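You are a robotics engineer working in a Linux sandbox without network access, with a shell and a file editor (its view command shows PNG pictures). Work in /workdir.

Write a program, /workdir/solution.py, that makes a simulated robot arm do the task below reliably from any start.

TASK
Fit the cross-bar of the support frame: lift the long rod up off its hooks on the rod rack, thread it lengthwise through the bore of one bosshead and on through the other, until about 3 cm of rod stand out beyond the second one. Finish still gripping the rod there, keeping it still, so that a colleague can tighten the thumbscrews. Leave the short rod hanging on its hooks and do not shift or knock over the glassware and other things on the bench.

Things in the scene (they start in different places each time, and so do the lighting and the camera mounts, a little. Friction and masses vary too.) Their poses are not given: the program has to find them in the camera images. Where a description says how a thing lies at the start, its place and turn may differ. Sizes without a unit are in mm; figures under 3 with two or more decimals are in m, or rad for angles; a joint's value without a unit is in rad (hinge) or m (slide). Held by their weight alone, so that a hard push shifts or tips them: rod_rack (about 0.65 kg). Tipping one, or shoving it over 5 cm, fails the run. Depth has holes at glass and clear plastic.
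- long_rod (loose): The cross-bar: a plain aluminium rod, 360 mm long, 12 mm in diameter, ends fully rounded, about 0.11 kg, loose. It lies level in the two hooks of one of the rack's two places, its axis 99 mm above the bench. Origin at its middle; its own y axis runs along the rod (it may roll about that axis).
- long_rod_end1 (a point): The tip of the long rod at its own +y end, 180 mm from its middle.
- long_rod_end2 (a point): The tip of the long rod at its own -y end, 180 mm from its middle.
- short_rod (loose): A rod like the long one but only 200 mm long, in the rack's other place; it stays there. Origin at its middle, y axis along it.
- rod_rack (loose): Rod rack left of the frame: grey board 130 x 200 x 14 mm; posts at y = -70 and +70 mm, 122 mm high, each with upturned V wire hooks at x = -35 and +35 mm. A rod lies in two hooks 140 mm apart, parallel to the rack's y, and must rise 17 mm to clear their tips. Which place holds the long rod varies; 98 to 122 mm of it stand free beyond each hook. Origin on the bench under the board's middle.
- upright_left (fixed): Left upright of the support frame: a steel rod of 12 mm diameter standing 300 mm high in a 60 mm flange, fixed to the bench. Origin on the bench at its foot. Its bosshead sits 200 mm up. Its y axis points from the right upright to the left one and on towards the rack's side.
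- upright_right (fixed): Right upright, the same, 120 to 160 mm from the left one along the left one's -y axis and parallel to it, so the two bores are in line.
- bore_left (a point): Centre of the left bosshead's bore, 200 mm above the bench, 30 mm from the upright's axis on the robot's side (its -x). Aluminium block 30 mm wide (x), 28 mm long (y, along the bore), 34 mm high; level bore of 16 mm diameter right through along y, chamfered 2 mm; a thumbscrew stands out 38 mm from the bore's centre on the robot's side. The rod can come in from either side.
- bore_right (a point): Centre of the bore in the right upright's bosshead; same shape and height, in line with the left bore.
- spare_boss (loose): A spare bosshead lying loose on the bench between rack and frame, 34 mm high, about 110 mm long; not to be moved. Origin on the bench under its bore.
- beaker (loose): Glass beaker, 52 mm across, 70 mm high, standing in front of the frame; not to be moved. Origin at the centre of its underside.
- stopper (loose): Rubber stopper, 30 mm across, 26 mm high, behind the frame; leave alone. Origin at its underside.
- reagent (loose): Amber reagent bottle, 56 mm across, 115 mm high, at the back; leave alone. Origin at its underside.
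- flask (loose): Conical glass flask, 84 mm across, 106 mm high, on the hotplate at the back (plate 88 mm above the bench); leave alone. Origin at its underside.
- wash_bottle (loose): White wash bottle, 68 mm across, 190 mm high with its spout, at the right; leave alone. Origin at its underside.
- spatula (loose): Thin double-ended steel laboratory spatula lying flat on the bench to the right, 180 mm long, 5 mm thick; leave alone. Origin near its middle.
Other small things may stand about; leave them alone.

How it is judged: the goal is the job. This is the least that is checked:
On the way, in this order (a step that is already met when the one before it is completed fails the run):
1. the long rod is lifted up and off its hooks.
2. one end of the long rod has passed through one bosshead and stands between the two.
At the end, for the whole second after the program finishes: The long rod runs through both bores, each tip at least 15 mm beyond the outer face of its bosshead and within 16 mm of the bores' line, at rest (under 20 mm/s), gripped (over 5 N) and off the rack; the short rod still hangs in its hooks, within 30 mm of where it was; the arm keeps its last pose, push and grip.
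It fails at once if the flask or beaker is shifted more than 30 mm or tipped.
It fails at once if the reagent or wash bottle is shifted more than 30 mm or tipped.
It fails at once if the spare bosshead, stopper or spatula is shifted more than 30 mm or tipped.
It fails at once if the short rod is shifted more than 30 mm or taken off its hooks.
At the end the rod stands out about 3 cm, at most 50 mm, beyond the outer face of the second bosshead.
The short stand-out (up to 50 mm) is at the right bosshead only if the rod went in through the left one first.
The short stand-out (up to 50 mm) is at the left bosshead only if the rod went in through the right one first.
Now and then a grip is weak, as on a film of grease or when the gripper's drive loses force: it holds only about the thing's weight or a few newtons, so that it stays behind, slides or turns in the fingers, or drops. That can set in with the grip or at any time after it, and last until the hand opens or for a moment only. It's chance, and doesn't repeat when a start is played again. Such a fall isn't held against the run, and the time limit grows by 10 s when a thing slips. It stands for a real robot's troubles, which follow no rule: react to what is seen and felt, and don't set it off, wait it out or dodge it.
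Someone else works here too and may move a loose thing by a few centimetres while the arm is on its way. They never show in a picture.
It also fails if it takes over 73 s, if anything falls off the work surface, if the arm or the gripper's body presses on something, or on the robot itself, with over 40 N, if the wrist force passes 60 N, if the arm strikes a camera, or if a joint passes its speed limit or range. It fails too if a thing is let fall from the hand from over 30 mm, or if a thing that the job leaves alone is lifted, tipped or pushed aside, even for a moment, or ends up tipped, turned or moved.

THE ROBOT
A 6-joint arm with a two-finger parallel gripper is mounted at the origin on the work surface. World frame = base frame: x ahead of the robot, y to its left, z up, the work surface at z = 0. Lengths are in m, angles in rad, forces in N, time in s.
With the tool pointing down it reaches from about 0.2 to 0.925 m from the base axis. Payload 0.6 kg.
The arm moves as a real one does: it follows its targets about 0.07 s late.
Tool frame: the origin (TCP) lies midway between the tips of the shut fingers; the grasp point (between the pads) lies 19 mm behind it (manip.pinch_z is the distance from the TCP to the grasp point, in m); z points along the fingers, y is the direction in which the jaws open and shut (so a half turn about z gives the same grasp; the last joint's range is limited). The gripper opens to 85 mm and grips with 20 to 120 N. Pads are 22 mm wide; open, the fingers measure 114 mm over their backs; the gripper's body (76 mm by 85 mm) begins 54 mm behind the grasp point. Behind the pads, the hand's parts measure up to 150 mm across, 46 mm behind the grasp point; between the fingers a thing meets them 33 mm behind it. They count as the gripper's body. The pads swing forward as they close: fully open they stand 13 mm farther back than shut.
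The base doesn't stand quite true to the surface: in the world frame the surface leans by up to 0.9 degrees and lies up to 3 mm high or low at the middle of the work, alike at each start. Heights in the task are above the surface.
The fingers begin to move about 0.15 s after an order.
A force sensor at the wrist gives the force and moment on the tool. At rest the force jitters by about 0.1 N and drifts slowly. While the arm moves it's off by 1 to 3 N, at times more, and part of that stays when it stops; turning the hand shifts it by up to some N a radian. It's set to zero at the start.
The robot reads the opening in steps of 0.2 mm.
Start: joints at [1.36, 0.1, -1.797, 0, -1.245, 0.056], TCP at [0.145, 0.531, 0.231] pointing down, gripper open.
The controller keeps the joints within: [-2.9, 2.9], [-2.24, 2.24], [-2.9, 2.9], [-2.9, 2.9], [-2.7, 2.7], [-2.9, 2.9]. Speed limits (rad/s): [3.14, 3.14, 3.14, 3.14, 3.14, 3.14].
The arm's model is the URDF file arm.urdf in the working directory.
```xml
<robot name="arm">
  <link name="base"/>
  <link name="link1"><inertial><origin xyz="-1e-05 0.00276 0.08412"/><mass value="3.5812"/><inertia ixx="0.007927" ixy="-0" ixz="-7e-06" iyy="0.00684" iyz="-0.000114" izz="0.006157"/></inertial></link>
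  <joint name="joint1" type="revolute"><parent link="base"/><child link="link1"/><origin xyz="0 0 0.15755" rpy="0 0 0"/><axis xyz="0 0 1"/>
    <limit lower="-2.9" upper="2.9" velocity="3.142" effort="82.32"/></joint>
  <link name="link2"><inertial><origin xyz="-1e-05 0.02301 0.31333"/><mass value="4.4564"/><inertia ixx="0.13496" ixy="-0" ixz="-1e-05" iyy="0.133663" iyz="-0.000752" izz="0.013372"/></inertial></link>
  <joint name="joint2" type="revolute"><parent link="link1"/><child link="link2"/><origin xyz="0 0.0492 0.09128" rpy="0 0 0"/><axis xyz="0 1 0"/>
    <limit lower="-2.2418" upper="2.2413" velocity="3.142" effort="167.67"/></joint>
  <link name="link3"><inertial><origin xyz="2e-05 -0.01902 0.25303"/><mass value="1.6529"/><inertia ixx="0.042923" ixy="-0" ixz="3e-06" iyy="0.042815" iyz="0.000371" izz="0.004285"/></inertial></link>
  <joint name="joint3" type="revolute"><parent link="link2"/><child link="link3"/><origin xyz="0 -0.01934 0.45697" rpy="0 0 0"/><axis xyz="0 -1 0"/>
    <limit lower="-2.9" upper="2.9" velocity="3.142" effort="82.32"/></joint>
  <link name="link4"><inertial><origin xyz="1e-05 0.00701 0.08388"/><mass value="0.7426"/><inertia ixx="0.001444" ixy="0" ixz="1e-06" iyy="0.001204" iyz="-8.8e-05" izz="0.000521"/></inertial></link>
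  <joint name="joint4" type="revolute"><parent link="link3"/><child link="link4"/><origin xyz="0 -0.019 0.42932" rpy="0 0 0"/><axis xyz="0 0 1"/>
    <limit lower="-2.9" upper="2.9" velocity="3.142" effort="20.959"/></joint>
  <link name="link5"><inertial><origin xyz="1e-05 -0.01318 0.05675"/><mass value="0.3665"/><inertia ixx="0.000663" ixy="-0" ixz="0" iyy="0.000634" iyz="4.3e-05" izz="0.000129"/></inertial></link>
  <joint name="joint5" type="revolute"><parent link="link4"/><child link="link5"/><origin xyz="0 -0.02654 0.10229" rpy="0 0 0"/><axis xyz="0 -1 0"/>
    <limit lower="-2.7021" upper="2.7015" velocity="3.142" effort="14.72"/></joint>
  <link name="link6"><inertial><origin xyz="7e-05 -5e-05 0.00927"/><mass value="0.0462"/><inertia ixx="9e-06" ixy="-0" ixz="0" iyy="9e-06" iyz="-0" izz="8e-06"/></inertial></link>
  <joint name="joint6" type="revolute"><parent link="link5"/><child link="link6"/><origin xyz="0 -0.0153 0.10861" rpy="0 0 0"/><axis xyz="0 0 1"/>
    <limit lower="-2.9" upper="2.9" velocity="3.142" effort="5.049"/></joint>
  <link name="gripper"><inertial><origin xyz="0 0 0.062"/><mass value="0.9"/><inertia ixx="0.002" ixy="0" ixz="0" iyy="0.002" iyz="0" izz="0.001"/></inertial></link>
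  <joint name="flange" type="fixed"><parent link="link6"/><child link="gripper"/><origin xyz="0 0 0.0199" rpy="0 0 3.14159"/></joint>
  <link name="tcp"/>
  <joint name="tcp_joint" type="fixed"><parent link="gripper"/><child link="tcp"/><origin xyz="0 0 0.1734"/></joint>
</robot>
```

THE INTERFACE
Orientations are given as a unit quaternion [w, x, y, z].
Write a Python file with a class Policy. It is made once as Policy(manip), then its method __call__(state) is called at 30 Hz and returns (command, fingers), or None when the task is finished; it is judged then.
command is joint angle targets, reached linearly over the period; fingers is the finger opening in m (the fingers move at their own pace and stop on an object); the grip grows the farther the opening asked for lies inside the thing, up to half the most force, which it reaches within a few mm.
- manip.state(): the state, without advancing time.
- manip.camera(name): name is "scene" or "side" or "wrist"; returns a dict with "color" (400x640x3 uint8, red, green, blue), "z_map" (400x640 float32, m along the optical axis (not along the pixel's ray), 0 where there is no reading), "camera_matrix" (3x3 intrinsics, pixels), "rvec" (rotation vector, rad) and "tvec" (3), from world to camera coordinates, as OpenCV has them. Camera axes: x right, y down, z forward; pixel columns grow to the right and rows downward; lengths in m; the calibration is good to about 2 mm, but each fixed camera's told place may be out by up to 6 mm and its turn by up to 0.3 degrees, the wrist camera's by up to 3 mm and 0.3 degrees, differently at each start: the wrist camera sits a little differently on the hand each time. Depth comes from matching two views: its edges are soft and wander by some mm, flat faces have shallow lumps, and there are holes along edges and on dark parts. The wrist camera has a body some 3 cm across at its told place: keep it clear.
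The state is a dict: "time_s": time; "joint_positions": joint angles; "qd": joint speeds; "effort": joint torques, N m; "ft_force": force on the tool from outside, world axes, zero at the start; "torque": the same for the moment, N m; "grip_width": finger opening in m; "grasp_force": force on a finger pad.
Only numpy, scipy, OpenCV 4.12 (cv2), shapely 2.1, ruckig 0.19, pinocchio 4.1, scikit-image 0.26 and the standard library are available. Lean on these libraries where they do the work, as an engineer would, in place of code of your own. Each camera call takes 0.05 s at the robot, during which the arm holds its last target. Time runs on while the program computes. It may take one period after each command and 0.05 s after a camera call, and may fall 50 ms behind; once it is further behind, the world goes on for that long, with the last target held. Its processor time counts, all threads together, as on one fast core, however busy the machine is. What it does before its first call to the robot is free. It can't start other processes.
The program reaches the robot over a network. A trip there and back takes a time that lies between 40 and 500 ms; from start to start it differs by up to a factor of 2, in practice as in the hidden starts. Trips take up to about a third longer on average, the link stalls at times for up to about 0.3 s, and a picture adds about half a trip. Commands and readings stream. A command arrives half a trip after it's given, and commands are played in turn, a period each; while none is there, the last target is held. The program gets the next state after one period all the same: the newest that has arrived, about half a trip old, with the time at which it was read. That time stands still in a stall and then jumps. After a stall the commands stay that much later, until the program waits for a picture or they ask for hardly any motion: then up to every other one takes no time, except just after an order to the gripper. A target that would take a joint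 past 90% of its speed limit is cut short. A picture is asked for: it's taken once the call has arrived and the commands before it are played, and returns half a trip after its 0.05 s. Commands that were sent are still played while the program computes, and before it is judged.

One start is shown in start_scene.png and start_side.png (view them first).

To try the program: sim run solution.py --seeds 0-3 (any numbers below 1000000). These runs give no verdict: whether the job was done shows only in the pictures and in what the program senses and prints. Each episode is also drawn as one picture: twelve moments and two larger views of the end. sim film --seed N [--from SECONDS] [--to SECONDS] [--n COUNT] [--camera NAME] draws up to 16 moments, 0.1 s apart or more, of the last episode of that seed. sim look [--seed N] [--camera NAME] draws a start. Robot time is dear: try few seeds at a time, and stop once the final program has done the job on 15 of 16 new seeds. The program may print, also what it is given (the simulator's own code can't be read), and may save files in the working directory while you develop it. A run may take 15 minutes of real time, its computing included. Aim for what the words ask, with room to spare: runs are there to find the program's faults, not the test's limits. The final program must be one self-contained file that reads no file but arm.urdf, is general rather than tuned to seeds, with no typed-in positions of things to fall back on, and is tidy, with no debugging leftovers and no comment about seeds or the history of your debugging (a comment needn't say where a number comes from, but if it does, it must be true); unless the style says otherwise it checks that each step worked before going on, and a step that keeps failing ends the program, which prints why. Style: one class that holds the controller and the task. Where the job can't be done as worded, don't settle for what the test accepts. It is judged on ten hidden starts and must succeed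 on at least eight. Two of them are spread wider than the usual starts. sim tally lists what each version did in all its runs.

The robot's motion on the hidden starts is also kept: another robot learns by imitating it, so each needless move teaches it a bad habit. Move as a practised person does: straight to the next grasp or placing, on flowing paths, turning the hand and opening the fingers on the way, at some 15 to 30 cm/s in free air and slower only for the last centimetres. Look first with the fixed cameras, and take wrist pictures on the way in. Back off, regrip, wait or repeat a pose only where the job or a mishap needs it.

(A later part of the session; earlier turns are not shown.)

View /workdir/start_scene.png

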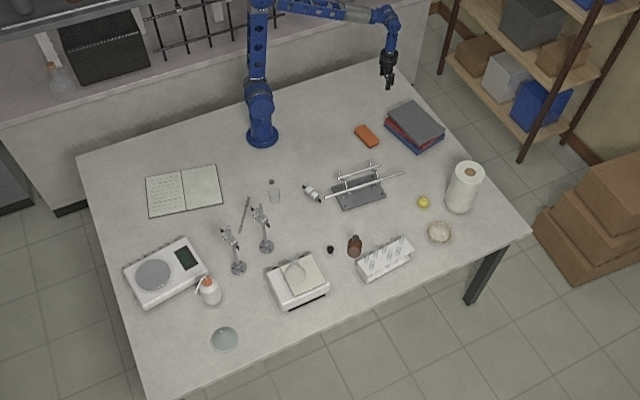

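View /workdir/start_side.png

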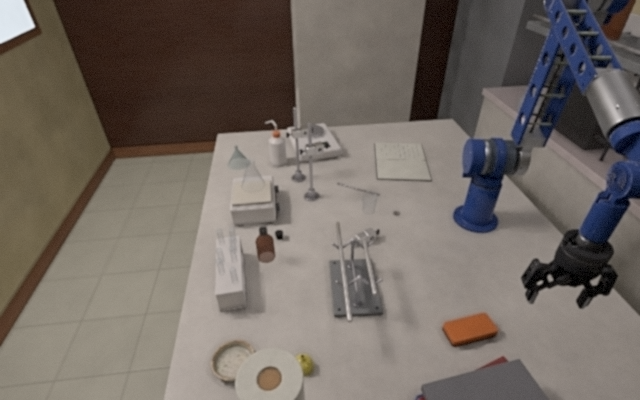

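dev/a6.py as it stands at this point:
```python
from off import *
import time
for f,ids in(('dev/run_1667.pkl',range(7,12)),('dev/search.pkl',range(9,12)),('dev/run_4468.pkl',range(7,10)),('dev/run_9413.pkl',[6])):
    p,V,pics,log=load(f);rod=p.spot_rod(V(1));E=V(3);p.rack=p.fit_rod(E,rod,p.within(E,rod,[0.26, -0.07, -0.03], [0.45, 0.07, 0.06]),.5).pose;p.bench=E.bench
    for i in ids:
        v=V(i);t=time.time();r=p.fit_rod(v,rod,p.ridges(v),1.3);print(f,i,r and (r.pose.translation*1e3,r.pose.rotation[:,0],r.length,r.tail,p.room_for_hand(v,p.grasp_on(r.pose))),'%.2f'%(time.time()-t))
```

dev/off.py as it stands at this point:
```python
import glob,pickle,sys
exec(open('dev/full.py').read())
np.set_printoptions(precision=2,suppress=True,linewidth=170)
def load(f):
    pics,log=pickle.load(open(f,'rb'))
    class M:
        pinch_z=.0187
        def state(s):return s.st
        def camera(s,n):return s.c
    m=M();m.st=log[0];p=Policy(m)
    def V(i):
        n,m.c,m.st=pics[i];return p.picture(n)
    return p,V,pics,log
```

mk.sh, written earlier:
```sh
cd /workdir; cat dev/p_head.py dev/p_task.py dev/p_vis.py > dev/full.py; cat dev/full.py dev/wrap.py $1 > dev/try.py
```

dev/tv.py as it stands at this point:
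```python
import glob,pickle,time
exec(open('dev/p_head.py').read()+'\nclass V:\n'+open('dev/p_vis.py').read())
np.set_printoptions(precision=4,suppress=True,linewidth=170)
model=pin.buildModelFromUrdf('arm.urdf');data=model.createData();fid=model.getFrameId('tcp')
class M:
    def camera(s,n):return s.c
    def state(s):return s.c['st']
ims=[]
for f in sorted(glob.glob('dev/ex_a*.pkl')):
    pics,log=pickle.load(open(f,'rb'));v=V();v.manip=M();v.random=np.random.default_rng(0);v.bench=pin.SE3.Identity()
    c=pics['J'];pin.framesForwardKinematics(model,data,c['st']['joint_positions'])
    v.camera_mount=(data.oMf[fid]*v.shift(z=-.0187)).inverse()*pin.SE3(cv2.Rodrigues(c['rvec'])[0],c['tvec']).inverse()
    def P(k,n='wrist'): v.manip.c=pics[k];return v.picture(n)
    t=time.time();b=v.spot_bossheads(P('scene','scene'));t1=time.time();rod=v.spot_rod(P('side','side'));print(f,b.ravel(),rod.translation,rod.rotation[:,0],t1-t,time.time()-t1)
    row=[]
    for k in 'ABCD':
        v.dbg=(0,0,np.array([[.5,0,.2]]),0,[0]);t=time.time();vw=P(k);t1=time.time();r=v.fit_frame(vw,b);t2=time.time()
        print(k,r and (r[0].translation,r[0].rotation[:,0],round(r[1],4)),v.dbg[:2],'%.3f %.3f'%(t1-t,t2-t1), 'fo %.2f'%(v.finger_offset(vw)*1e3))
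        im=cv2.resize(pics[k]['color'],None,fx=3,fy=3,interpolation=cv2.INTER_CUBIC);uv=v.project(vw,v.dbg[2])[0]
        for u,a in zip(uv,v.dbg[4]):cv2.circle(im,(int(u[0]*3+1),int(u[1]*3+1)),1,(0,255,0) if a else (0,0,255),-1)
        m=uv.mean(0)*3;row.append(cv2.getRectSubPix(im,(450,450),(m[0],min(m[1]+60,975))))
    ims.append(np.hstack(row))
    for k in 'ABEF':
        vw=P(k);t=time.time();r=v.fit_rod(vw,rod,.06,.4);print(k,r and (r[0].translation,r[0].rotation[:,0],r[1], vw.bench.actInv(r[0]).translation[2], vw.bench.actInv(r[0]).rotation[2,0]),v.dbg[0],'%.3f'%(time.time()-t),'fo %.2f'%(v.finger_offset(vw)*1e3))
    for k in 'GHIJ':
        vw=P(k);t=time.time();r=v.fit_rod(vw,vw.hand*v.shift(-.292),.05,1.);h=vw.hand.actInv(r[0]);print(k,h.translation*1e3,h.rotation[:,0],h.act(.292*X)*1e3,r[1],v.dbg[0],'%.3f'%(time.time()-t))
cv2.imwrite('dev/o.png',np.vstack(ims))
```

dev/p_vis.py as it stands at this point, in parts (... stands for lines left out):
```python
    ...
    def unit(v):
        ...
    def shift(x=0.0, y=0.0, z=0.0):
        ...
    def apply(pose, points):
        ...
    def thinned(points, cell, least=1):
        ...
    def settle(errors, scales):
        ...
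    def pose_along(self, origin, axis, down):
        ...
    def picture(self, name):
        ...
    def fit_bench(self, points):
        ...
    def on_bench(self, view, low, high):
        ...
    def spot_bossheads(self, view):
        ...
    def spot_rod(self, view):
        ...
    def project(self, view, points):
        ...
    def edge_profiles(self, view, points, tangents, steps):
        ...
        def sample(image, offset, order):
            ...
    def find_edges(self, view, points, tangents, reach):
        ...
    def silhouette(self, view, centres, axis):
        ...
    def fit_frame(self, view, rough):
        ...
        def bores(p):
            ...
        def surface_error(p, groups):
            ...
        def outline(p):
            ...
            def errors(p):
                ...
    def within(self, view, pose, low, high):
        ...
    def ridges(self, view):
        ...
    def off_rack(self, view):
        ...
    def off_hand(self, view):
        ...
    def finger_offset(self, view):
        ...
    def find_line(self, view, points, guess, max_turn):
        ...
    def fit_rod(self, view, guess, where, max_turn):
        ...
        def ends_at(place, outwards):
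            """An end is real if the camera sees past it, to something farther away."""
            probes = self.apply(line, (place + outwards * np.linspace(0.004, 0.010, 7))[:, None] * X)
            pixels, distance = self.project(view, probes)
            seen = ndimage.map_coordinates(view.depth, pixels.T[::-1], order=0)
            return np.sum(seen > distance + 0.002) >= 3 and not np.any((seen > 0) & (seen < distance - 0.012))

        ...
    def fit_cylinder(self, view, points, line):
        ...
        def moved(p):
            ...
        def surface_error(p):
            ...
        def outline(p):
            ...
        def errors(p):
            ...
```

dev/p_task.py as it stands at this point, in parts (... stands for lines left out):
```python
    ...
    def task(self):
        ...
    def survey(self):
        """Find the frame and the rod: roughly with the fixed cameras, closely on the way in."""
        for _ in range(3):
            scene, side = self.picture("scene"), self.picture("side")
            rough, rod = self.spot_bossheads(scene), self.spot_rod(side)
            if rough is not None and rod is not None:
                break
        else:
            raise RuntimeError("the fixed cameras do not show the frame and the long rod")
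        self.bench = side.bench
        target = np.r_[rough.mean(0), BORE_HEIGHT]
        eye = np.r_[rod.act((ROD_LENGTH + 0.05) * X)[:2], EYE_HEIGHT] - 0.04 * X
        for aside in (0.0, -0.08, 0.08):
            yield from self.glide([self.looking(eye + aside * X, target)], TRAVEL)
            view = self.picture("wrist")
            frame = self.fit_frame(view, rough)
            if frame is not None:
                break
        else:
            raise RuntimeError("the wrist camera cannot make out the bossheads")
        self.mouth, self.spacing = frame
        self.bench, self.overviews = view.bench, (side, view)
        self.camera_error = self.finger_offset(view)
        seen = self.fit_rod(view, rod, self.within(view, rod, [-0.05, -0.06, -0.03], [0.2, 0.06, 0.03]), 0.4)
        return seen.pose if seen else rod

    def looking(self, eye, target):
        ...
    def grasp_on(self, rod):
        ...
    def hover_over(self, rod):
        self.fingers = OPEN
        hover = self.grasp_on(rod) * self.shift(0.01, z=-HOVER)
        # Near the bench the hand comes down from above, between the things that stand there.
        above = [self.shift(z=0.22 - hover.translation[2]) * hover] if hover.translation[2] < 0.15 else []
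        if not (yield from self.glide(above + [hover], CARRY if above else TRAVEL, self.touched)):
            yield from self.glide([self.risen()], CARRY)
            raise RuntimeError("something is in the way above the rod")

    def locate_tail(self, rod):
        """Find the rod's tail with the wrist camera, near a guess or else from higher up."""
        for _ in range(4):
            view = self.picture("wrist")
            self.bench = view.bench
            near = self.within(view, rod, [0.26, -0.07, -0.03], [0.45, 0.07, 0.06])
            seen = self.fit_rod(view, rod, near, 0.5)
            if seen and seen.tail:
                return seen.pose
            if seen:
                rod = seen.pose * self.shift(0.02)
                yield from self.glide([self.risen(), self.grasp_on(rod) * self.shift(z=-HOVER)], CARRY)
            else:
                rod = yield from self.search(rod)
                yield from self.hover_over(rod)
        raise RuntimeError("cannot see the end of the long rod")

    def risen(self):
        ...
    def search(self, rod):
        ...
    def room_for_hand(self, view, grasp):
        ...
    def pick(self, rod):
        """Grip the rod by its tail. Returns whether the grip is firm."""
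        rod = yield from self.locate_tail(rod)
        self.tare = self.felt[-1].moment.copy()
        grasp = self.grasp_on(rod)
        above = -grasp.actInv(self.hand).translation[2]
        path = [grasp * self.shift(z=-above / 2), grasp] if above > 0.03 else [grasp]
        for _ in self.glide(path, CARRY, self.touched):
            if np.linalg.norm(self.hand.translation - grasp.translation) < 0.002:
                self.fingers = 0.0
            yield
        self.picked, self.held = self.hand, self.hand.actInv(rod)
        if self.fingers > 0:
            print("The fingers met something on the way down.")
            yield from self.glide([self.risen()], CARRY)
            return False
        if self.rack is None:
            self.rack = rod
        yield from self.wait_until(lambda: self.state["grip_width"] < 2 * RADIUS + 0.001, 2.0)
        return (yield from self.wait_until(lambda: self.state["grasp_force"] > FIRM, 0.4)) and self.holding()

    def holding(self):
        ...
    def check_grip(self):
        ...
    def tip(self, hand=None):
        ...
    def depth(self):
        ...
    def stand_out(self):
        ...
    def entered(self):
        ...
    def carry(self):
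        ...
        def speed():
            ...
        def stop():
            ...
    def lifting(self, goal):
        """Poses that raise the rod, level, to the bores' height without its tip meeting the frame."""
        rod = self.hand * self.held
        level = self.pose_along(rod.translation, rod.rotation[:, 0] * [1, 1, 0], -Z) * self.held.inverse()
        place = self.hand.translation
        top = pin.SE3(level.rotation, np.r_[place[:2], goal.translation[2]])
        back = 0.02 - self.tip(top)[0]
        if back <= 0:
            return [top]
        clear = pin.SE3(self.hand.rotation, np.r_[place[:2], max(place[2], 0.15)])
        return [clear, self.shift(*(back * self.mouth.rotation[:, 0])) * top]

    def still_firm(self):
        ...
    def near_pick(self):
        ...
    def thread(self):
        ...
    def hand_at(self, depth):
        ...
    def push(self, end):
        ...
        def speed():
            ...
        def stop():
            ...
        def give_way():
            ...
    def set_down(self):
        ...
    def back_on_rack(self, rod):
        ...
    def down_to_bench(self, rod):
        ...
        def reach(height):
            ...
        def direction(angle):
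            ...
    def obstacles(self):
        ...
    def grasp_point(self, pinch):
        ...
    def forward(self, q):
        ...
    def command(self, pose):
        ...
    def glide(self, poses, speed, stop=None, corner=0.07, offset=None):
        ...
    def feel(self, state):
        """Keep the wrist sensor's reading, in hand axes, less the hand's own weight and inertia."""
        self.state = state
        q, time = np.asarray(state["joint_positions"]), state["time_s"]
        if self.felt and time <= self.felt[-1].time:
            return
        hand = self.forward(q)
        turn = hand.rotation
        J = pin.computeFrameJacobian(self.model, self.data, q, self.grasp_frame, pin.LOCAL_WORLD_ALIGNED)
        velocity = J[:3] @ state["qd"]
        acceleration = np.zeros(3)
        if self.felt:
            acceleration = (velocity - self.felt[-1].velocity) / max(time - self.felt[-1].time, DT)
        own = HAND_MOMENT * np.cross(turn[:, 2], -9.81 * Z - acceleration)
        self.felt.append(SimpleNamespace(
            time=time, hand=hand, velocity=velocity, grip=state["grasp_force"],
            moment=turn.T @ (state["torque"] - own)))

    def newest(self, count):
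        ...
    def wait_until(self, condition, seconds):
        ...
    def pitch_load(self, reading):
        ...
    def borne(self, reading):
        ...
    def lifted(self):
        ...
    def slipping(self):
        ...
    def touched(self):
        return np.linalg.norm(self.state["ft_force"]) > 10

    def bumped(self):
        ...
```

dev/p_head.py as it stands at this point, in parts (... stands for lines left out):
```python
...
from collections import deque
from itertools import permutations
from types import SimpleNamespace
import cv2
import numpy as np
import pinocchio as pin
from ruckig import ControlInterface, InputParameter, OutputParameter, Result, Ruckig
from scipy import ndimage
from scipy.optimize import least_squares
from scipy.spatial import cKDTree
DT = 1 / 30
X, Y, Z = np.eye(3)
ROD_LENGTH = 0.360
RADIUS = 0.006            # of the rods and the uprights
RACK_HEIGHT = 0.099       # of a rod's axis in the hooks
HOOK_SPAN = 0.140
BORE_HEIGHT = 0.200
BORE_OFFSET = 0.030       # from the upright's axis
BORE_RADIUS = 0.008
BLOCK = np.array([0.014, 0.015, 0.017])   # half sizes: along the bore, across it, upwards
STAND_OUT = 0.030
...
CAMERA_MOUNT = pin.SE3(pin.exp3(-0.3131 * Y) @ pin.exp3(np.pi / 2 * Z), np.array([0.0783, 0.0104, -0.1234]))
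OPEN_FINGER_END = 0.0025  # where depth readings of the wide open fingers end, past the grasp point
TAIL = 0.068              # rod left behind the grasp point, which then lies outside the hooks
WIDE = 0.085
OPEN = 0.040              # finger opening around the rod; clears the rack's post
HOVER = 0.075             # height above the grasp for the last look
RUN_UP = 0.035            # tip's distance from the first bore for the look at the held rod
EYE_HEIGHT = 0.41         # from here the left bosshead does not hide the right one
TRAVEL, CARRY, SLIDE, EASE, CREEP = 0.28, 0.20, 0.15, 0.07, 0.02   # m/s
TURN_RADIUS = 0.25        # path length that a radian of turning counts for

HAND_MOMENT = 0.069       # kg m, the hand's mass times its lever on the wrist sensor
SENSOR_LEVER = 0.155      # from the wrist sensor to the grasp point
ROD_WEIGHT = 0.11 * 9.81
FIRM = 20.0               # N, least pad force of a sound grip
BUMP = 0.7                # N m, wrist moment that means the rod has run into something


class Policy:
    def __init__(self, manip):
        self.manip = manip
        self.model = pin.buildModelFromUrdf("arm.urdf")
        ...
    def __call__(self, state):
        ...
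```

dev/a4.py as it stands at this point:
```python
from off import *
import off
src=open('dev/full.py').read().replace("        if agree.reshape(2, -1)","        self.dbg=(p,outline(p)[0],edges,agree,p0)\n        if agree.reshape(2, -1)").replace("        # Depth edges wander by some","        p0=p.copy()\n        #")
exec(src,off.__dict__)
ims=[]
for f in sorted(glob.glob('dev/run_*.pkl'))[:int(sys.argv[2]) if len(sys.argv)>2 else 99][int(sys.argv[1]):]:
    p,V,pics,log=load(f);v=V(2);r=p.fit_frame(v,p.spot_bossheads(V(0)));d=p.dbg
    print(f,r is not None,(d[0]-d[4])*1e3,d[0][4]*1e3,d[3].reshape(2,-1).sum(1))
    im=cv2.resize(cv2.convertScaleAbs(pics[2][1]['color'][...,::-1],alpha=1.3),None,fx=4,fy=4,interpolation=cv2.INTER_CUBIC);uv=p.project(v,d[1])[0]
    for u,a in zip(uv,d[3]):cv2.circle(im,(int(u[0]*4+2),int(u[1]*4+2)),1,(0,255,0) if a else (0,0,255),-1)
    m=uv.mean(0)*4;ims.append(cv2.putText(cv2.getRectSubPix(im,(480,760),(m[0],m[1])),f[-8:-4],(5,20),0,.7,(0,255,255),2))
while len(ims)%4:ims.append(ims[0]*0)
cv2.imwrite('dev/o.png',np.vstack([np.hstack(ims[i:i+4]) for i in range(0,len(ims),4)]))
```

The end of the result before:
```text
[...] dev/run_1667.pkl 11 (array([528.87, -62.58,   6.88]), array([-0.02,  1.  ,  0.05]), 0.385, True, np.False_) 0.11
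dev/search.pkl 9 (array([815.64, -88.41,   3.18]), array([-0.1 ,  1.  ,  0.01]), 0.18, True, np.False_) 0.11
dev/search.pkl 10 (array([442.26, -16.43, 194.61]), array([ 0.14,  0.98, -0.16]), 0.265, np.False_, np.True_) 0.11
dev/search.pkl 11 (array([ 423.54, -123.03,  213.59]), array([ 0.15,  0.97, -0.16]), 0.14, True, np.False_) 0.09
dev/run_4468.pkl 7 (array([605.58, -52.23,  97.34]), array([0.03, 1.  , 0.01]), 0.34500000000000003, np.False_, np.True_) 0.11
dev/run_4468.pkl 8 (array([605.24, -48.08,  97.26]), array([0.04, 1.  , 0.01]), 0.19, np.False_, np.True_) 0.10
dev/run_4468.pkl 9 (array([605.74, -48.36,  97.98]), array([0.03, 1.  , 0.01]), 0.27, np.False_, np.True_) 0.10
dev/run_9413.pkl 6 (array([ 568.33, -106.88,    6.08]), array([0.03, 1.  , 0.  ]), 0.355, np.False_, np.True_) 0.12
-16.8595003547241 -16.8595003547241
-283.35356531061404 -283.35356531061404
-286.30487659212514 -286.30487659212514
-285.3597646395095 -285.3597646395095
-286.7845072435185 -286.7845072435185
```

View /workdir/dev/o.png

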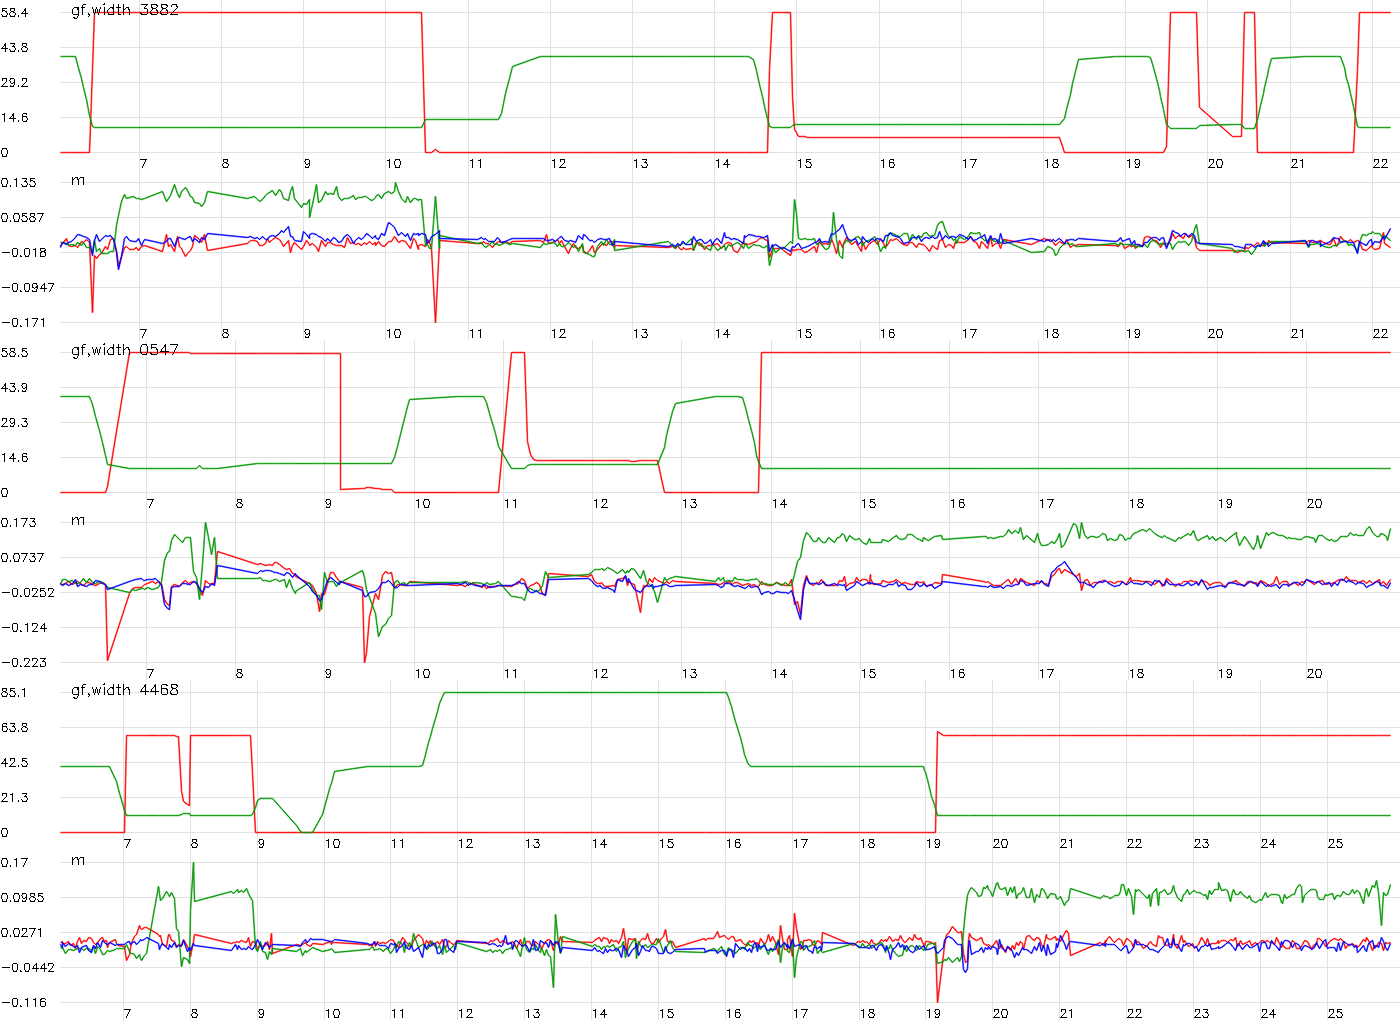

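```bash
cd /workdir; python - <<'E'
s=open('dev/p_vis.py').read()
s=s.replace('''            probes = self.apply(line, (place + outwards * np.linspace(0.004, 0.010, 7))[:, None] * X)
            pixels, distance = self.project(view, probes)
''','''            pixel = self.project(view, line.act(place * X)[None])[1][0] / view.K[0, 0]
            beyond = place + outwards * np.linspace(0.004, 0.006 + 14 * pixel, 9)
            pixels, distance = self.project(view, self.apply(line, beyond[:, None] * X))
''')
open('dev/p_vis.py','w').write(s)
s=open('dev/p_task.py').read()
s=s.replace('''        seen = self.fit_rod(view, rod, self.within(view, rod, [-0.05, -0.06, -0.03], [0.2, 0.06, 0.03]), 0.4)
''','''        # Only the long rod reaches this far towards the frame.
        front = self.within(view, rod, [-0.06, -0.07, -0.03], [0.11, 0.07, 0.03])
        seen = self.fit_rod(view, rod, front, 0.4)
''')
s=s.replace('''        self.picked, self.held = self.hand, self.hand.actInv(rod)
        if self.fingers > 0:
            print("The fingers met something on the way down.")
            yield from self.glide([self.risen()], CARRY)
            return False
''','''        if self.fingers > 0:
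            print("The fingers met something on the way down.")
            yield from self.glide([self.risen()], CARRY)
        self.picked, self.held = self.hand, self.hand.actInv(rod)
        if self.fingers > 0:
            return False
''')
a=s.index("        # Near the bench the hand");b=s.index("    def locate_tail")
s=s[:a]+'''        if hover.translation[2] > 0.15:
            yield from self.glide([hover], TRAVEL)
            return
        # Near the bench the hand comes down from above, between the things that stand there.
        above = self.shift(z=0.24 - hover.translation[2]) * hover
        if not (yield from self.glide([above, hover], SLIDE, self.touched)):
            yield from self.glide([self.risen()], CARRY)
            raise RuntimeError("something is in the way above the rod")

'''+s[b:]
s=s.replace('''        return np.linalg.norm(self.state["ft_force"]) > 10''','''        return all(np.linalg.norm(reading.force) > TOUCH for reading in self.newest(2))''')
s=s.replace('''grip=state["grasp_force"],''','''grip=state["grasp_force"], force=state["ft_force"],''')
s=s.replace('''        back = 0.02 - self.tip(top)[0]
''','''        turn = np.linalg.norm(pin.log3(top.rotation.T @ goal.rotation))
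        swing = 2 * (ROD_LENGTH - TAIL) * (1 - np.cos(turn / 2))    # allows for the tip's arc
        back = 0.015 + swing - self.tip(top)[0]
''')
open('dev/p_task.py','w').write(s)
s=open('dev/p_head.py').read()
s=s.replace("BUMP = 0.7 ","TOUCH = 10.0              # N, wrist force that means the open hand has met something\nBUMP = 0.7 ")
open('dev/p_head.py','w').write(s)
E
sh dev/mk.sh; python dev/a6.py; cat > dev/a7.py <<'E'
from off import *
for f in sorted(glob.glob('dev/run_*.pkl')):
    p,V,pics,log=load(f);rod=p.spot_rod(V(1));A=V(2);E=V(3)
    fa=lambda g:p.fit_rod(A,g,p.within(A,g,[-0.06, -0.07, -0.03], [0.11, 0.07, 0.03]),.4)
    fe=lambda g:p.fit_rod(E,g,p.within(E,g,[0.26, -0.07, -0.03], [0.45, 0.07, 0.06]),.5)
    e=fe(fa(rod).pose).pose;o=[];o2=[]
    for d in((0,0),(0,.045),(0,-.045),(.04,0),(-.04,0),(.03,.03),(.03,-.03),(-.03,.03),(-.03,-.03)):
        for F,g,oo in((fa,rod,o),(fe,e,o2)):
            r=F(g*p.shift(*d));oo.append(-1 if r is None else int(np.linalg.norm(e.actInv(r.pose).act(.29*X)-.29*X)*1e3))
    print(f,o,o2)
E
python dev/a7.py; cat dev/full.py
```

```text
dev/run_1667.pkl 7 (array([ 532.18, -177.47,    0.77]), array([-0.02,  1.  ,  0.05]), 0.36, np.False_, np.False_) 0.10
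dev/run_1667.pkl 8 (array([ 532.24, -168.23,    1.13]), array([-0.03,  1.  ,  0.05]), 0.21, np.False_, np.True_) 0.10
dev/run_1667.pkl 9 (array([ 530.39, -154.87,    1.41]), array([-0.02,  1.  ,  0.05]), 0.335, np.False_, np.False_) 0.11
dev/run_1667.pkl 10 (array([ 532.74, -176.52,    0.91]), array([-0.03,  1.  ,  0.05]), 0.315, np.False_, np.False_) 0.12
dev/run_1667.pkl 11 (array([528.87, -62.58,   6.88]), array([-0.02,  1.  ,  0.05]), 0.385, True, np.False_) 0.12
dev/search.pkl 9 (array([815.64, -88.41,   3.18]), array([-0.1 ,  1.  ,  0.01]), 0.18, True, np.False_) 0.11
dev/search.pkl 10 (array([ 426.65, -121.62,  212.07]), array([ 0.14,  0.98, -0.16]), 0.265, True, np.False_) 0.12
dev/search.pkl 11 (array([ 423.54, -123.03,  213.59]), array([ 0.15,  0.97, -0.16]), 0.14, True, np.False_) 0.10
dev/run_4468.pkl 7 (array([605.58, -52.23,  97.34]), array([0.03, 1.  , 0.01]), 0.34500000000000003, np.False_, np.True_) 0.12
dev/run_4468.pkl 8 (array([605.24, -48.08,  97.26]), array([0.04, 1.  , 0.01]), 0.19, np.False_, np.True_) 0.11
dev/run_4468.pkl 9 (array([605.74, -48.36,  97.98]), array([0.03, 1.  , 0.01]), 0.27, np.False_, np.True_) 0.10
dev/run_9413.pkl 6 (array([ 568.33, -106.88,    6.08]), array([0.03, 1.  , 0.  ]), 0.355, np.False_, np.True_) 0.11
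dev/run_0547.pkl [1, 1, 1, 1, 1, 1, 1, 1, 1] [0, 0, 0, 0, 0, 0, 0, 0, 0]
dev/run_1006.pkl [1, 1, 1, 1, 1, 1, 1, 1, 1] [0, 0, 0, 0, 0, 0, 0, 0, 0]
dev/run_1667.pkl [6, 6, 6, 6, 32, 6, 6, 6, 6] [0, 0, 0, 0, 0, 0, 0, 0, 0]
dev/run_3882.pkl [3, 3, 3, 3, 177, 3, 3, 3, 3] [0, 0, 0, 0, 0, 0, 0, 0, 0]
dev/run_4199.pkl [2, 2, 2, 2, 232, 2, 2, 2, 2] [0, 0, 0, 0, 0, 0, 0, 0, 0]
dev/run_4407.pkl [5, 5, 5, 5, 5, 5, 5, 5, 5] [0, 0, 0, 0, 0, 0, 0, 0, 0]
dev/run_4468.pkl [3, 3, 3, 3, 22, 3, 3, 401, 3] [0, 0, 0, 0, 0, 0, 0, 0, 0]
dev/run_5675.pkl [4, 4, 4, 4, 4, 4, 4, 4, 4] [0, 0, 0, 0, 0, 0, 0, 0, 0]
dev/run_7794.pkl [4, 4, 4, 4, 4, 4, 4, 4, 4] [0, 0, 0, 0, 0, 0, 0, 0, 0]
dev/run_8348.pkl [3, 3, 3, 3, 3, 3, 3, 3, 3] [0, 0, 0, 0, 0, 0, 0, 0, 0]
dev/run_8631.pkl [3, 3, 3, 3, 3, 3, 3, 3, 3] [0, 0, 0, 0, 0, 0, 0, 0, 0]
dev/run_8842.pkl [3, 3, 3, 3, 3, 3, 3, 3, 3] [0, 0, 0, 0, 0, 0, 0, 0, 0]
dev/run_9413.pkl [3, 3, 3, 3, 3, 3, 3, 3, 3] [0, 0, 0, 0, 0, 0, 0, 0, 0]
"""Fit the cross-bar: take the long rod off its rack and thread it through both bossheads.

The fixed cameras give rough places. Wrist pictures on the way in give the bores and the rod,
and one more, just before the first bore, gives the rod's lie in the fingers.

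Poses are pinocchio SE3s. The hand's pose is that of its grasp point. A rod's pose has its
origin at the leading tip, x towards the tail and z downwards, so that it is turned like the
hand that holds it. The "mouth" is the pose of a rod about to enter the left bore.
"""
from collections import deque
from itertools import permutations
from types import SimpleNamespace

import cv2
import numpy as np
import pinocchio as pin
from ruckig import ControlInterface, InputParameter, OutputParameter, Result, Ruckig
from scipy import ndimage
from scipy.optimize import least_squares
from scipy.spatial import cKDTree

DT = 1 / 30
X, Y, Z = np.eye(3)

ROD_LENGTH = 0.360
RADIUS = 0.006            # of the rods and the uprights
RACK_HEIGHT = 0.099       # of a rod's axis in the hooks
HOOK_SPAN = 0.140
BORE_HEIGHT = 0.200
BORE_OFFSET = 0.030       # from the upright's axis
BORE_RADIUS = 0.008
BLOCK = np.array([0.014, 0.015, 0.017])   # half sizes: along the bore, across it, upwards
STAND_OUT = 0.030

# The wrist camera's told pose on the hand.
CAMERA_MOUNT = pin.SE3(pin.exp3(-0.3131 * Y) @ pin.exp3(np.pi / 2 * Z), np.array([0.0783, 0.0104, -0.1234]))
OPEN_FINGER_END = 0.0025  # where depth readings of the wide open fingers end, past the grasp point

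TAIL = 0.068              # rod left behind the grasp point, which then lies outside the hooks
WIDE = 0.085
OPEN = 0.040              # finger opening around the rod; clears the rack's post
HOVER = 0.075             # height above the grasp for the last look
RUN_UP = 0.035            # tip's distance from the first bore for the look at the held rod
EYE_HEIGHT = 0.41         # from here the left bosshead does not hide the right one

TRAVEL, CARRY, SLIDE, EASE, CREEP = 0.28, 0.20, 0.15, 0.07, 0.02   # m/s
TURN_RADIUS = 0.25        # path length that a radian of turning counts for

HAND_MOMENT = 0.069       # kg m, the hand's mass times its lever on the wrist sensor
SENSOR_LEVER = 0.155      # from the wrist sensor to the grasp point
ROD_WEIGHT = 0.11 * 9.81
FIRM = 20.0               # N, least pad force of a sound grip
TOUCH = 10.0              # N, wrist force that means the open hand has met something
BUMP = 0.7                # N m, wrist moment that means the rod has run into something


class Policy:
    def __init__(self, manip):
        self.manip = manip
        self.model = pin.buildModelFromUrdf("arm.urdf")
        self.grasp_frame = self.model.addFrame(self.grasp_point(manip.pinch_z))
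        self.data = self.model.createData()
        self.random = np.random.default_rng(0)
        self.state = manip.state()
        self.q = np.array(self.state["joint_positions"])
        self.hand = self.forward(self.q)         # commanded pose of the grasp point
        self.fingers = WIDE
        self.bench = pin.SE3.Identity()
        self.felt = deque(maxlen=8)              # the newest readings of the wrist sensor
        self.tare = np.zeros(3)                  # its moment with the hand empty
        self.mouth = self.spacing = None         # the left bore's entrance; the bores' distance
        self.aim_height = BORE_HEIGHT
        self.camera_error = np.zeros(3)          # where the wrist camera shows the grasp point
        self.overviews = ()                      # pictures of the whole work area
        self.rack = None                         # the rod's pose in its hooks
        self.picked = None                       # the hand's pose at the latest grip
        self.held = None                         # the rod's pose in the hand
        self.steps = self.task()

    def __call__(self, state):
        self.feel(state)
        try:
            next(self.steps)
        except StopIteration:
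            return None
        except RuntimeError as reason:
            print("Giving up:", reason)
            return None
        return self.q.copy(), self.fingers

    # ---------------------------------------------------------------------- task

    def task(self):
        rod = yield from self.survey()
        yield from self.hover_over(rod)
        for _ in range(5):
            if (yield from self.pick(rod)):
                if (yield from self.thread()):
                    print(f"The rod stands out {1000 * self.stand_out():.0f} mm beyond the second bosshead.")
                    return
                yield from self.set_down()
            print("Taking a new grip.")
            rod = self.hand * self.held
            self.fingers = OPEN
            yield from self.wait_until(lambda: self.state["grip_width"] > OPEN - 0.005, 2.0)
        raise RuntimeError("no grip on the rod lasted until it was through both bores")

    def survey(self):
        """Find the frame and the rod: roughly with the fixed cameras, closely on the way in."""
        for _ in range(3):
            scene, side = self.picture("scene"), self.picture("side")
            rough, rod = self.spot_bossheads(scene), self.spot_rod(side)
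            if rough is not None and rod is not None:
                break
        else:
            raise RuntimeError("the fixed cameras do not show the frame and the long rod")
        self.bench = side.bench
        target = np.r_[rough.mean(0), BORE_HEIGHT]
        eye = np.r_[rod.act((ROD_LENGTH + 0.05) * X)[:2], EYE_HEIGHT] - 0.04 * X
        for aside in (0.0, -0.08, 0.08):
            yield from self.glide([self.looking(eye + aside * X, target)], TRAVEL)
            view = self.picture("wrist")
            frame = self.fit_frame(view, rough)
            if frame is not None:
                break
        else:
            raise RuntimeError("the wrist camera cannot make out the bossheads")
        self.mouth, self.spacing = frame
        self.bench, self.overviews = view.bench, (side, view)
        self.camera_error = self.finger_offset(view)
        # Only the long rod reaches this far towards the frame.
        front = self.within(view, rod, [-0.06, -0.07, -0.03], [0.11, 0.07, 0.03])
        seen = self.fit_rod(view, rod, front, 0.4)
        return seen.pose if seen else rod

    def looking(self, eye, target):
        """The hand's pose that puts the camera at eye, with target seen between the fingers."""
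        ahead = self.unit(target - eye)
        across = self.unit(np.cross(Z, ahead))
        turn = np.column_stack([across, np.cross(ahead, across), ahead])
        return pin.SE3(turn @ pin.exp3(np.array([0.18, 0.06, 0])), eye) * CAMERA_MOUNT.inverse()

    def grasp_on(self, rod):
        """The hand's pose for gripping the rod's tail with the fingertips clear of the bench."""
        grasp = rod * self.shift(*((ROD_LENGTH - TAIL) * X - self.camera_error))
        tips = grasp.act(self.manip.pinch_z * Z + self.camera_error)
        return grasp * self.shift(z=min(0.0, self.bench.actInv(tips)[2] - 0.003))

    def hover_over(self, rod):
        self.fingers = OPEN
        hover = self.grasp_on(rod) * self.shift(0.01, z=-HOVER)
        if hover.translation[2] > 0.15:
            yield from self.glide([hover], TRAVEL)
            return
        # Near the bench the hand comes down from above, between the things that stand there.
        above = self.shift(z=0.24 - hover.translation[2]) * hover
        if not (yield from self.glide([above, hover], SLIDE, self.touched)):
            yield from self.glide([self.risen()], CARRY)
            raise RuntimeError("something is in the way above the rod")

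    def locate_tail(self, rod):
        """Find the rod's tail with the wrist camera, near a guess or else from higher up."""
        for _ in range(4):
            view = self.picture("wrist")
            self.bench = view.bench
            near = self.within(view, rod, [0.26, -0.07, -0.03], [0.45, 0.07, 0.06])
            seen = self.fit_rod(view, rod, near, 0.5)
            if seen and seen.tail:
                return seen.pose
            if seen:
                rod = seen.pose * self.shift(0.02)
                yield from self.glide([self.risen(), self.grasp_on(rod) * self.shift(z=-HOVER)], CARRY)
            else:
                rod = yield from self.search(rod)
                yield from self.hover_over(rod)
        raise RuntimeError("cannot see the end of the long rod")

    def risen(self):
        """The hand's pose drawn back along the fingers, if it is low."""
        return self.hand * self.shift(z=-np.clip(0.28 - self.hand.translation[2], 0.0, HOVER))

    def search(self, rod):
        """Look from above for a rod that is not where it was."""
        print("Looking for the rod.")
        axis = self.mouth.rotation[:, 0]
        for place in ((0, 0.08), (0, -0.08), (-0.15, 0.04), (0.15, 0.04), (0, 0.2)):
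            over = np.r_[rod.act(ROD_LENGTH / 2 * X)[:2] + place, 0.38]
            for _ in self.glide([self.risen(), self.pose_along(over, axis, -Z)], TRAVEL):
                if self.hand.translation[2] > 0.25:
                    self.fingers = WIDE
                yield
            view = self.picture("wrist")
            seen = self.fit_rod(view, self.pose_along(rod.translation, axis, -Z), self.ridges(view), 1.3)
            if seen and seen.length > 0.22:
                if not self.room_for_hand(view, self.grasp_on(seen.pose)):
                    raise RuntimeError("the rod has fallen where the hand cannot get at its tail")
                return seen.pose
        raise RuntimeError("cannot find the long rod")

    def room_for_hand(self, view, grasp):
        """Whether the view shows nothing where the fingers, the hand or its camera would come down."""
        boxes = (([-0.02, -0.04, -0.2], [0.02, 0.04, -0.012]), ([-0.04, -0.065, -0.2], [0.04, 0.065, -0.04]),
                 ([0.0, -0.01, -0.2], [0.1, 0.03, -0.1]))
        taken = np.any([self.within(view, grasp, *box) for box in boxes], axis=0)
        return np.sum(taken & self.off_hand(view)) < 20

    def pick(self, rod):
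        """Grip the rod by its tail. Returns whether the grip is firm."""
        rod = yield from self.locate_tail(rod)
        self.tare = self.felt[-1].moment.copy()
        grasp = self.grasp_on(rod)
        above = -grasp.actInv(self.hand).translation[2]
        path = [grasp * self.shift(z=-above / 2), grasp] if above > 0.03 else [grasp]
        for _ in self.glide(path, CARRY, self.touched):
            if np.linalg.norm(self.hand.translation - grasp.translation) < 0.002:
                self.fingers = 0.0
            yield
        if self.fingers > 0:
            print("The fingers met something on the way down.")
            yield from self.glide([self.risen()], CARRY)
        self.picked, self.held = self.hand, self.hand.actInv(rod)
        if self.fingers > 0:
            return False
        if self.rack is None:
            self.rack = rod
        yield from self.wait_until(lambda: self.state["grip_width"] < 2 * RADIUS + 0.001, 2.0)
        return (yield from self.wait_until(lambda: self.state["grasp_force"] > FIRM, 0.4)) and self.holding()

    def holding(self):
        return RADIUS < self.state["grip_width"] < 3 * RADIUS and self.state["grasp_force"] > 0.2

    def check_grip(self):
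        """Measure how the rod lies in the fingers. Returns the fit, or None if it is not seen there."""
        view = self.picture("wrist")
        near = self.within(view, view.hand, [0.0, -0.013, -0.09], [0.12, 0.013, 0.06])
        seen = self.fit_rod(view, view.hand * self.held, near, 1.2) if self.holding() else None
        if not seen or np.linalg.norm(seen.pose.actInv(view.hand.translation)[1:]) > 0.025:
            return None
        self.held = view.hand.actInv(seen.pose)
        # The bores are levelled by the bench in the same picture, so the camera's error cancels.
        self.bench, mouth = view.bench, view.bench.actInv(self.mouth)
        self.mouth = view.bench * self.pose_along(
            np.r_[mouth.translation[:2], self.aim_height], np.r_[mouth.rotation[:2, 0], 0], -Z)
        return seen

    def tip(self, hand=None):
        """The rod's tip in the mouth's axes, for the commanded hand or another pose of it."""
        return self.mouth.actInv((self.hand if hand is None else hand) * self.held).translation

    def depth(self):
        """How far the tip is past the left bosshead's outer face."""
        return -self.tip()[0]

    def stand_out(self):
        return self.depth() - self.spacing - 2 * BLOCK[0]

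    def entered(self):
        """Whether the rod runs into the left bore."""
        rod = self.mouth.actInv(self.hand * self.held)
< truncated lines 285-712 >
...iven pixel distances from it.

        Returns the outline's pixels, its normals and the steps' sizes, zero where it is out of sight.
        """
        pixels, distance = self.project(view, points)
        along = self.project(view, points + 0.001 * tangents)[0] - pixels
        normals = along[:, ::-1] * [1, -1] / np.linalg.norm(along, axis=1, keepdims=True)

        def sample(image, offset, order):
            at = pixels[:, None] + (steps + offset)[:, None] * normals[:, None]
            return ndimage.map_coordinates(image, [at[..., 1], at[..., 0]], order=order)

        seen = sample(view.depth, 0, 0)
        hidden = ((seen > 0) & (seen < distance[:, None] - 0.025)).any(1)
        inside = ((pixels > 5) & (pixels < np.array(view.depth.shape[::-1]) - 6)).all(1)
        sizes = np.abs(sample(view.grey, 0.5, 1) - sample(view.grey, -0.5, 1))
        return pixels, normals, sizes * (inside & ~hidden)[:, None]

    def find_edges(self, view, points, tangents, reach):
        """The edges within reach pixels of an outline: their pixels, normals and which were found."""
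        steps = np.arange(-reach, reach + 0.1, 0.25)
        pixels, normals, sizes = self.edge_profiles(view, points, tangents, steps)
        peaks = (sizes == ndimage.maximum_filter1d(sizes, 5)) & (sizes > 2.5)
        peaks[:, [0, -1]] = False
        score = peaks * np.sqrt(sizes) * np.exp(-(steps / reach) ** 2)
        return pixels + steps[score.argmax(1)][:, None] * normals, normals, score.max(1) > 0

    def silhouette(self, view, centres, axis):
        """Points on both visible edges of a 12 mm rod through centres, one edge after the other."""
        side = np.cross(axis, centres - view.camera.translation)
        side *= RADIUS / np.linalg.norm(side, axis=1, keepdims=True)
        return np.vstack([centres + side, centres - side])

    def fit_frame(self, view, rough):
        """Fit the support frame to a wrist view. Returns the mouth and the bores' spacing."""
        points = self.apply(view.bench.inverse(), view.points[np.abs(view.height - 0.17) < 0.12])
        eye = view.bench.actInv(view.camera.translation)

        def bores(p):
            axis = np.r_[p[0:2] - p[2:4], 0]
            return [self.pose_along(np.r_[xy, BORE_HEIGHT + p[4]], axis, -Z) for xy in (p[0:2], p[2:4])]

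        def surface_error(p, groups):
            """Distances to the blocks, or above and below them to the uprights."""
            errors = []
            for bore, group in zip(bores(p), groups):
                local = self.apply(bore.inverse(), group)
                out = np.abs(local - BORE_OFFSET / 2 * Y) - BLOCK - BORE_OFFSET / 2 * Y
                block = np.linalg.norm(np.maximum(out, 0), axis=1) + np.minimum(out.max(1), 0)
                upright = np.hypot(local[:, 0], local[:, 1] - BORE_OFFSET) - RADIUS
                errors.append(np.where(np.abs(group[:, 2] - BORE_HEIGHT) < 0.022, block, upright))
            return np.concatenate(errors)

        heights = np.r_[np.arange(0.04, 0.175, 0.005), np.arange(0.23, 0.295, 0.005)]
        angles = np.linspace(0, 2 * np.pi, 20, endpoint=False)
        ring = np.column_stack([0 * angles, np.cos(angles), np.sin(angles)])
        span = np.linspace(-0.012, 0.012, 8)[:, None]
        face = BLOCK[0] * X + np.vstack([BORE_RADIUS * ring, span * Y + BLOCK[2] * Z,
                                         span * Y - BLOCK[2] * Z, span * Z - BLOCK[1] * Y])
        face_tangents = np.vstack([np.cross(X, ring), np.repeat([Y, Y, Z], len(span), axis=0)])

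        def outline(p):
            points, tangents, up = [], [], view.bench.rotation[:, 2]
            for bore in bores(p):
                bore = view.bench * bore
                centres = bore.act(BORE_OFFSET * Y) + (heights[:, None] - BORE_HEIGHT) * up
                points += [self.silhouette(view, centres, up), self.apply(bore, face)]
                tangents += [np.tile(up, (2 * len(heights), 1)), face_tangents @ bore.rotation.T]
            return np.vstack(points), np.vstack(tangents)

        # Start from the place where a block-sized face, square to the frame, holds most points.
        p = np.r_[rough.ravel(), 0]
        band = points[np.abs(points[:, 2] - BORE_HEIGHT) < 0.014]
        for _ in range(2):
            for i, bore in enumerate(bores(p)):
                local = self.apply(bore.inverse(), band)
                cells = np.arange(-0.0605, 0.061, 0.001)
                count = np.histogram2d(local[:, 0], local[:, 1], [cells, cells])[0]
                count = ndimage.gaussian_filter(ndimage.uniform_filter(count, (5, 57), mode="constant"), 1.5)
                if count.max() * 5 * 57 < 60:
                    return None
                x, y = cells[list(np.unravel_index(count.argmax(), count.shape))] + 0.0005
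                p[2 * i:2 * i + 2] = bore.act(np.array([x - BLOCK[0], y - BORE_OFFSET / 2, 0]))[:2]

        groups = []
        for bore in bores(p):
            local = self.apply(bore.inverse(), points)
            group = points[(np.abs(local[:, 0] - 0.008) < 0.014) & (np.abs(local[:, 1] - 0.015) < 0.032)]
            groups.append(group[::len(group) // 300 + 1])
        p = least_squares(surface_error, p, args=(groups,), loss="cauchy", f_scale=0.001, max_nfev=10).x

        # Depth edges wander by some pixels: slide each outline sideways onto the colour edges.
        sideways = np.r_[np.tile(self.unit(np.cross(Z, np.r_[p[:2], 0] - eye))[:2], 2), 0]
        slides = np.arange(-0.011, 0.0111, 0.0005)
        match = [np.sqrt(self.edge_profiles(view, *outline(p + slide * sideways), np.zeros(1))[2])
                 .reshape(2, -1).sum(1) for slide in slides]
        p = p + np.r_[np.repeat(slides[np.argmax(match, axis=0)], 2), 0] * sideways
        for _ in range(2):
            edges, normals, found = self.find_edges(view, *outline(p), 2)

            def errors(p):
                offsets = np.sum((self.project(view, outline(p)[0])[0] - edges) * normals, 1)
                return np.r_[offsets[found] / 0.4, surface_error(p, groups) / 0.003]

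            fit = least_squares(errors, p, loss="cauchy", x_scale=0.001, max_nfev=6)
            p = fit.x
        agree = np.zeros(len(found))
        agree[found] = np.abs(fit.fun[:found.sum()]) < 2
        spacing = np.linalg.norm(p[0:2] - p[2:4])
        if agree.reshape(2, -1).sum(1).min() < 12 or not 0.10 < spacing < 0.18:
            return None
        return view.bench * bores(p)[0] * self.shift(BLOCK[0]), spacing

    def within(self, view, pose, low, high):
        """Which of the view's points lie in a box, given in the axes of pose."""
        local = self.apply(pose.inverse(), view.points)
        return ((local > low) & (local < high)).all(1)

    def ridges(self, view):
        """Which points of a wrist view from above lie on something narrow."""
        height = np.zeros(view.depth.shape, np.float32)
        height[view.depth != 0] = view.height
        kernel = cv2.getStructuringElement(cv2.MORPH_ELLIPSE, (29, 29))
        wide = cv2.morphologyEx(cv2.medianBlur(height, 5), cv2.MORPH_OPEN, kernel)
        return (height - wide)[view.depth != 0] > 0.006

    def off_rack(self, view):
        """Which points are not on the rack's posts or in its other place, whichever side that is."""
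        if self.rack is None:
            return np.ones(len(view.points), bool)
        x, y, z = self.apply(self.rack.inverse(), view.points).T
        return (np.abs(x - ROD_LENGTH / 2) > 0.125) | (np.abs(np.abs(y) - 0.055) > 0.032) \
            | (np.abs(z - 0.03) > 0.042)

    def off_hand(self, view):
        """Which points of a wrist view are not on the gripper."""
        local = self.apply(view.hand.inverse(), view.points)
        x, z = np.abs(local[:, 0]), local[:, 2]
        return ~(((x < 0.016) & (z < 0.026)) | ((x < 0.024) & (z < -0.012)) | ((x < 0.045) & (z < -0.05))) \
            | (np.abs(local[:, 1]) > 0.08)

    def finger_offset(self, view):
        """Where, in hand axes, a wrist view of the wide open fingers shows the grasp point."""
        local = self.apply(view.hand.inverse(), view.points)
        front = local[(np.abs(local[:, 0] - 0.011) < 0.004) & (np.abs(local[:, 1]) < 0.07)]
        middles = []
        for z in np.arange(-0.014, 0.004, 0.002):
            y = front[np.abs(front[:, 2] - z) < 0.001, 1]
            sides = [y[y < -0.011], y[y > 0.011]]
            if min(map(len, sides)) > 5:
                middles.append(np.mean([np.percentile(side, [5, 95]) for side in sides]))
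        if not middles:
            return np.zeros(3)
        ends = np.percentile(front[np.abs(front[:, 2]) < 0.02, 2], 97)
        return np.clip([0, np.median(middles), ends - OPEN_FINGER_END], -0.005, 0.005)

    def find_line(self, view, points, guess, max_turn):
        """The longest thin straight run in points, as a pose at its middle, by random sampling."""
        eye, cell = view.camera.translation, 0.004
        # A cell on a real surface fills a fair share of its pixels; stray points off edges do not.
        pixels = (cell * view.K[0, 0] / np.linalg.norm(points - eye, axis=1)) ** 2
        points = self.thinned(points, cell, 0.15 * pixels)
        if len(points) < 15:
            return None
        a, b = points[self.random.integers(len(points), size=(2, 6000))]
        length = np.linalg.norm(b - a, axis=1) + 1e-9
        axes = (b - a) / length[:, None]
        cosine = axes @ guess.rotation[:, 0]
        best = (2, None)
        for i in np.flatnonzero((length > 0.025) & (cosine > np.cos(max_turn)))[:400]:
            offset = points - a[i]
            along = offset @ axes[i]
            apart = np.sqrt(np.abs(np.einsum("ij,ij->i", offset, offset) - along ** 2))
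            slot = ((along + 2) / 0.008).astype(int)
            core = np.bincount(slot[apart < 0.006], minlength=500)
            shell = np.bincount(slot[(apart > 0.014) & (apart < 0.022)], minlength=500)
            thin = (core > 1) & (2 * shell < core)
            score = thin.sum() + 0.02 * core[thin].sum()
            if score > best[0]:
                best = (score, points[(apart < 0.008) & thin[slot]], axes[i])
        if best[1] is None:
            return None
        _, run, axis = best
        for _ in range(4):
            main = np.linalg.svd(run - run.mean(0), full_matrices=False)[2][0]
            line = self.pose_along(run.mean(0), main * np.sign(main @ axis), run.mean(0) - eye)
            local, span = self.apply(line.inverse(), points), self.apply(line.inverse(), run)[:, 0]
            run = points[(np.hypot(local[:, 1], 1.5 * local[:, 2]) < 0.009)
                         & (local[:, 0] > span.min() - 0.006) & (local[:, 0] < span.max() + 0.006)]
            if len(run) < 10:
                return None
        return self.pose_along(line.act(0.7 * RADIUS * Z), line.rotation[:, 0], -Z)

    def fit_rod(self, view, guess, where, max_turn):
        """Fit the rod to a wrist view, seeking it among the points where, turned about like guess.

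        Returns None, or its pose, the length in sight and whether its tail end is in sight. With
        neither end in sight, its place along its own axis comes from the guess.
        """
        usable = (view.height > 0.007) & self.off_hand(view) & self.off_rack(view)
        for _ in range(3):
            line = self.find_line(view, view.points[usable & where], guess, max_turn)
            fit = None if line is None else self.fit_cylinder(view, view.points[usable], line)
            if fit:
                break
        else:
            return None
        line, first, last = fit

        def ends_at(place, outwards):
            """An end is real if the camera sees past it, to something farther away."""
            pixel = self.project(view, line.act(place * X)[None])[1][0] / view.K[0, 0]
            beyond = place + outwards * np.linspace(0.004, 0.006 + 14 * pixel, 9)
            pixels, distance = self.project(view, self.apply(line, beyond[:, None] * X))
            seen = ndimage.map_coordinates(view.depth, pixels.T[::-1], order=0)
            return np.sum(seen > distance + 0.002) >= 3 and not np.any((seen > 0) & (seen < distance - 0.012))

        tail = ends_at(last, 1)
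        if tail:
            tip = last - ROD_LENGTH
        elif ends_at(first, -1):
            tip = first
        else:
            tip = np.clip(line.actInv(guess.translation)[0], last - ROD_LENGTH, first)
        local = self.apply(line.inverse(), view.points[usable & where])
        slots = np.unique(local[np.hypot(local[:, 1], local[:, 2]) < RADIUS + 0.002, 0] // 0.005)
        return SimpleNamespace(pose=line * self.shift(tip), length=0.005 * len(slots), tail=tail)

    def fit_cylinder(self, view, points, line):
        """Refine a line to the axis of a 12 mm rod. Returns it and the stretch in sight, or None."""
        def moved(p):
            return line * pin.SE3(pin.exp3(np.r_[0, p[2:]]), np.r_[0, p[:2]])

        def surface_error(p):
            return np.linalg.norm(self.apply(moved(p).inverse(), body)[:, 1:], axis=1) - RADIUS

        def outline(p):
            pose = moved(p)
            return self.silhouette(view, self.apply(pose, stations[:, None] * X), pose.rotation[:, 0])

        for tolerance in (0.002, 0.001, 0.0007):
            local = self.apply(line.inverse(), points)
            close = np.flatnonzero(np.hypot(local[:, 1], local[:, 2]) < RADIUS + 0.002)
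            close = close[np.argsort(local[close, 0])]
            along, fingers = local[close, 0], line.actInv(view.hand.translation)[0]
            gaps = np.diff(along) > np.where((along[:-1] < fingers) & (fingers < along[1:]), 0.05, 0.012)
            close = max(np.split(close, np.flatnonzero(gaps) + 1), key=len)
            if len(close) < 60:
                return None
            first, last = local[close[[4, -5]], 0]
            close = close[(local[close, 0] > first + 0.002) & (local[close, 0] < last - RADIUS)]
            if last - first < 0.025 or len(close) < 30:
                return None
            body = points[close[::len(close) // 2000 + 1]]
            line = moved(self.settle(lambda p: surface_error(p) / tolerance, [1, 1, 20, 20]))
        if np.median(np.abs(surface_error(np.zeros(4)))) > 0.0012:
            return None

        # Depth edges wander, so the sideways lie comes from the middle between the colour edges.
        stations = np.linspace(first, last - RADIUS, 100)

        def errors(p):
            offsets = np.sum((self.project(view, outline(p))[0] - edges) * normals, 1)
            return np.r_[offsets.reshape(2, -1).mean(0)[found] / 0.3, surface_error(p) / 0.004]

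        for reach in (4, 3):
            edges, normals, found = self.find_edges(
                view, outline(np.zeros(4)), np.tile(line.rotation[:, 0], (2 * len(stations), 1)), reach)
            found = found.reshape(2, -1).all(0)
            line = moved(self.settle(errors, [1, 1, 20, 20]))

        return line, first, last
```

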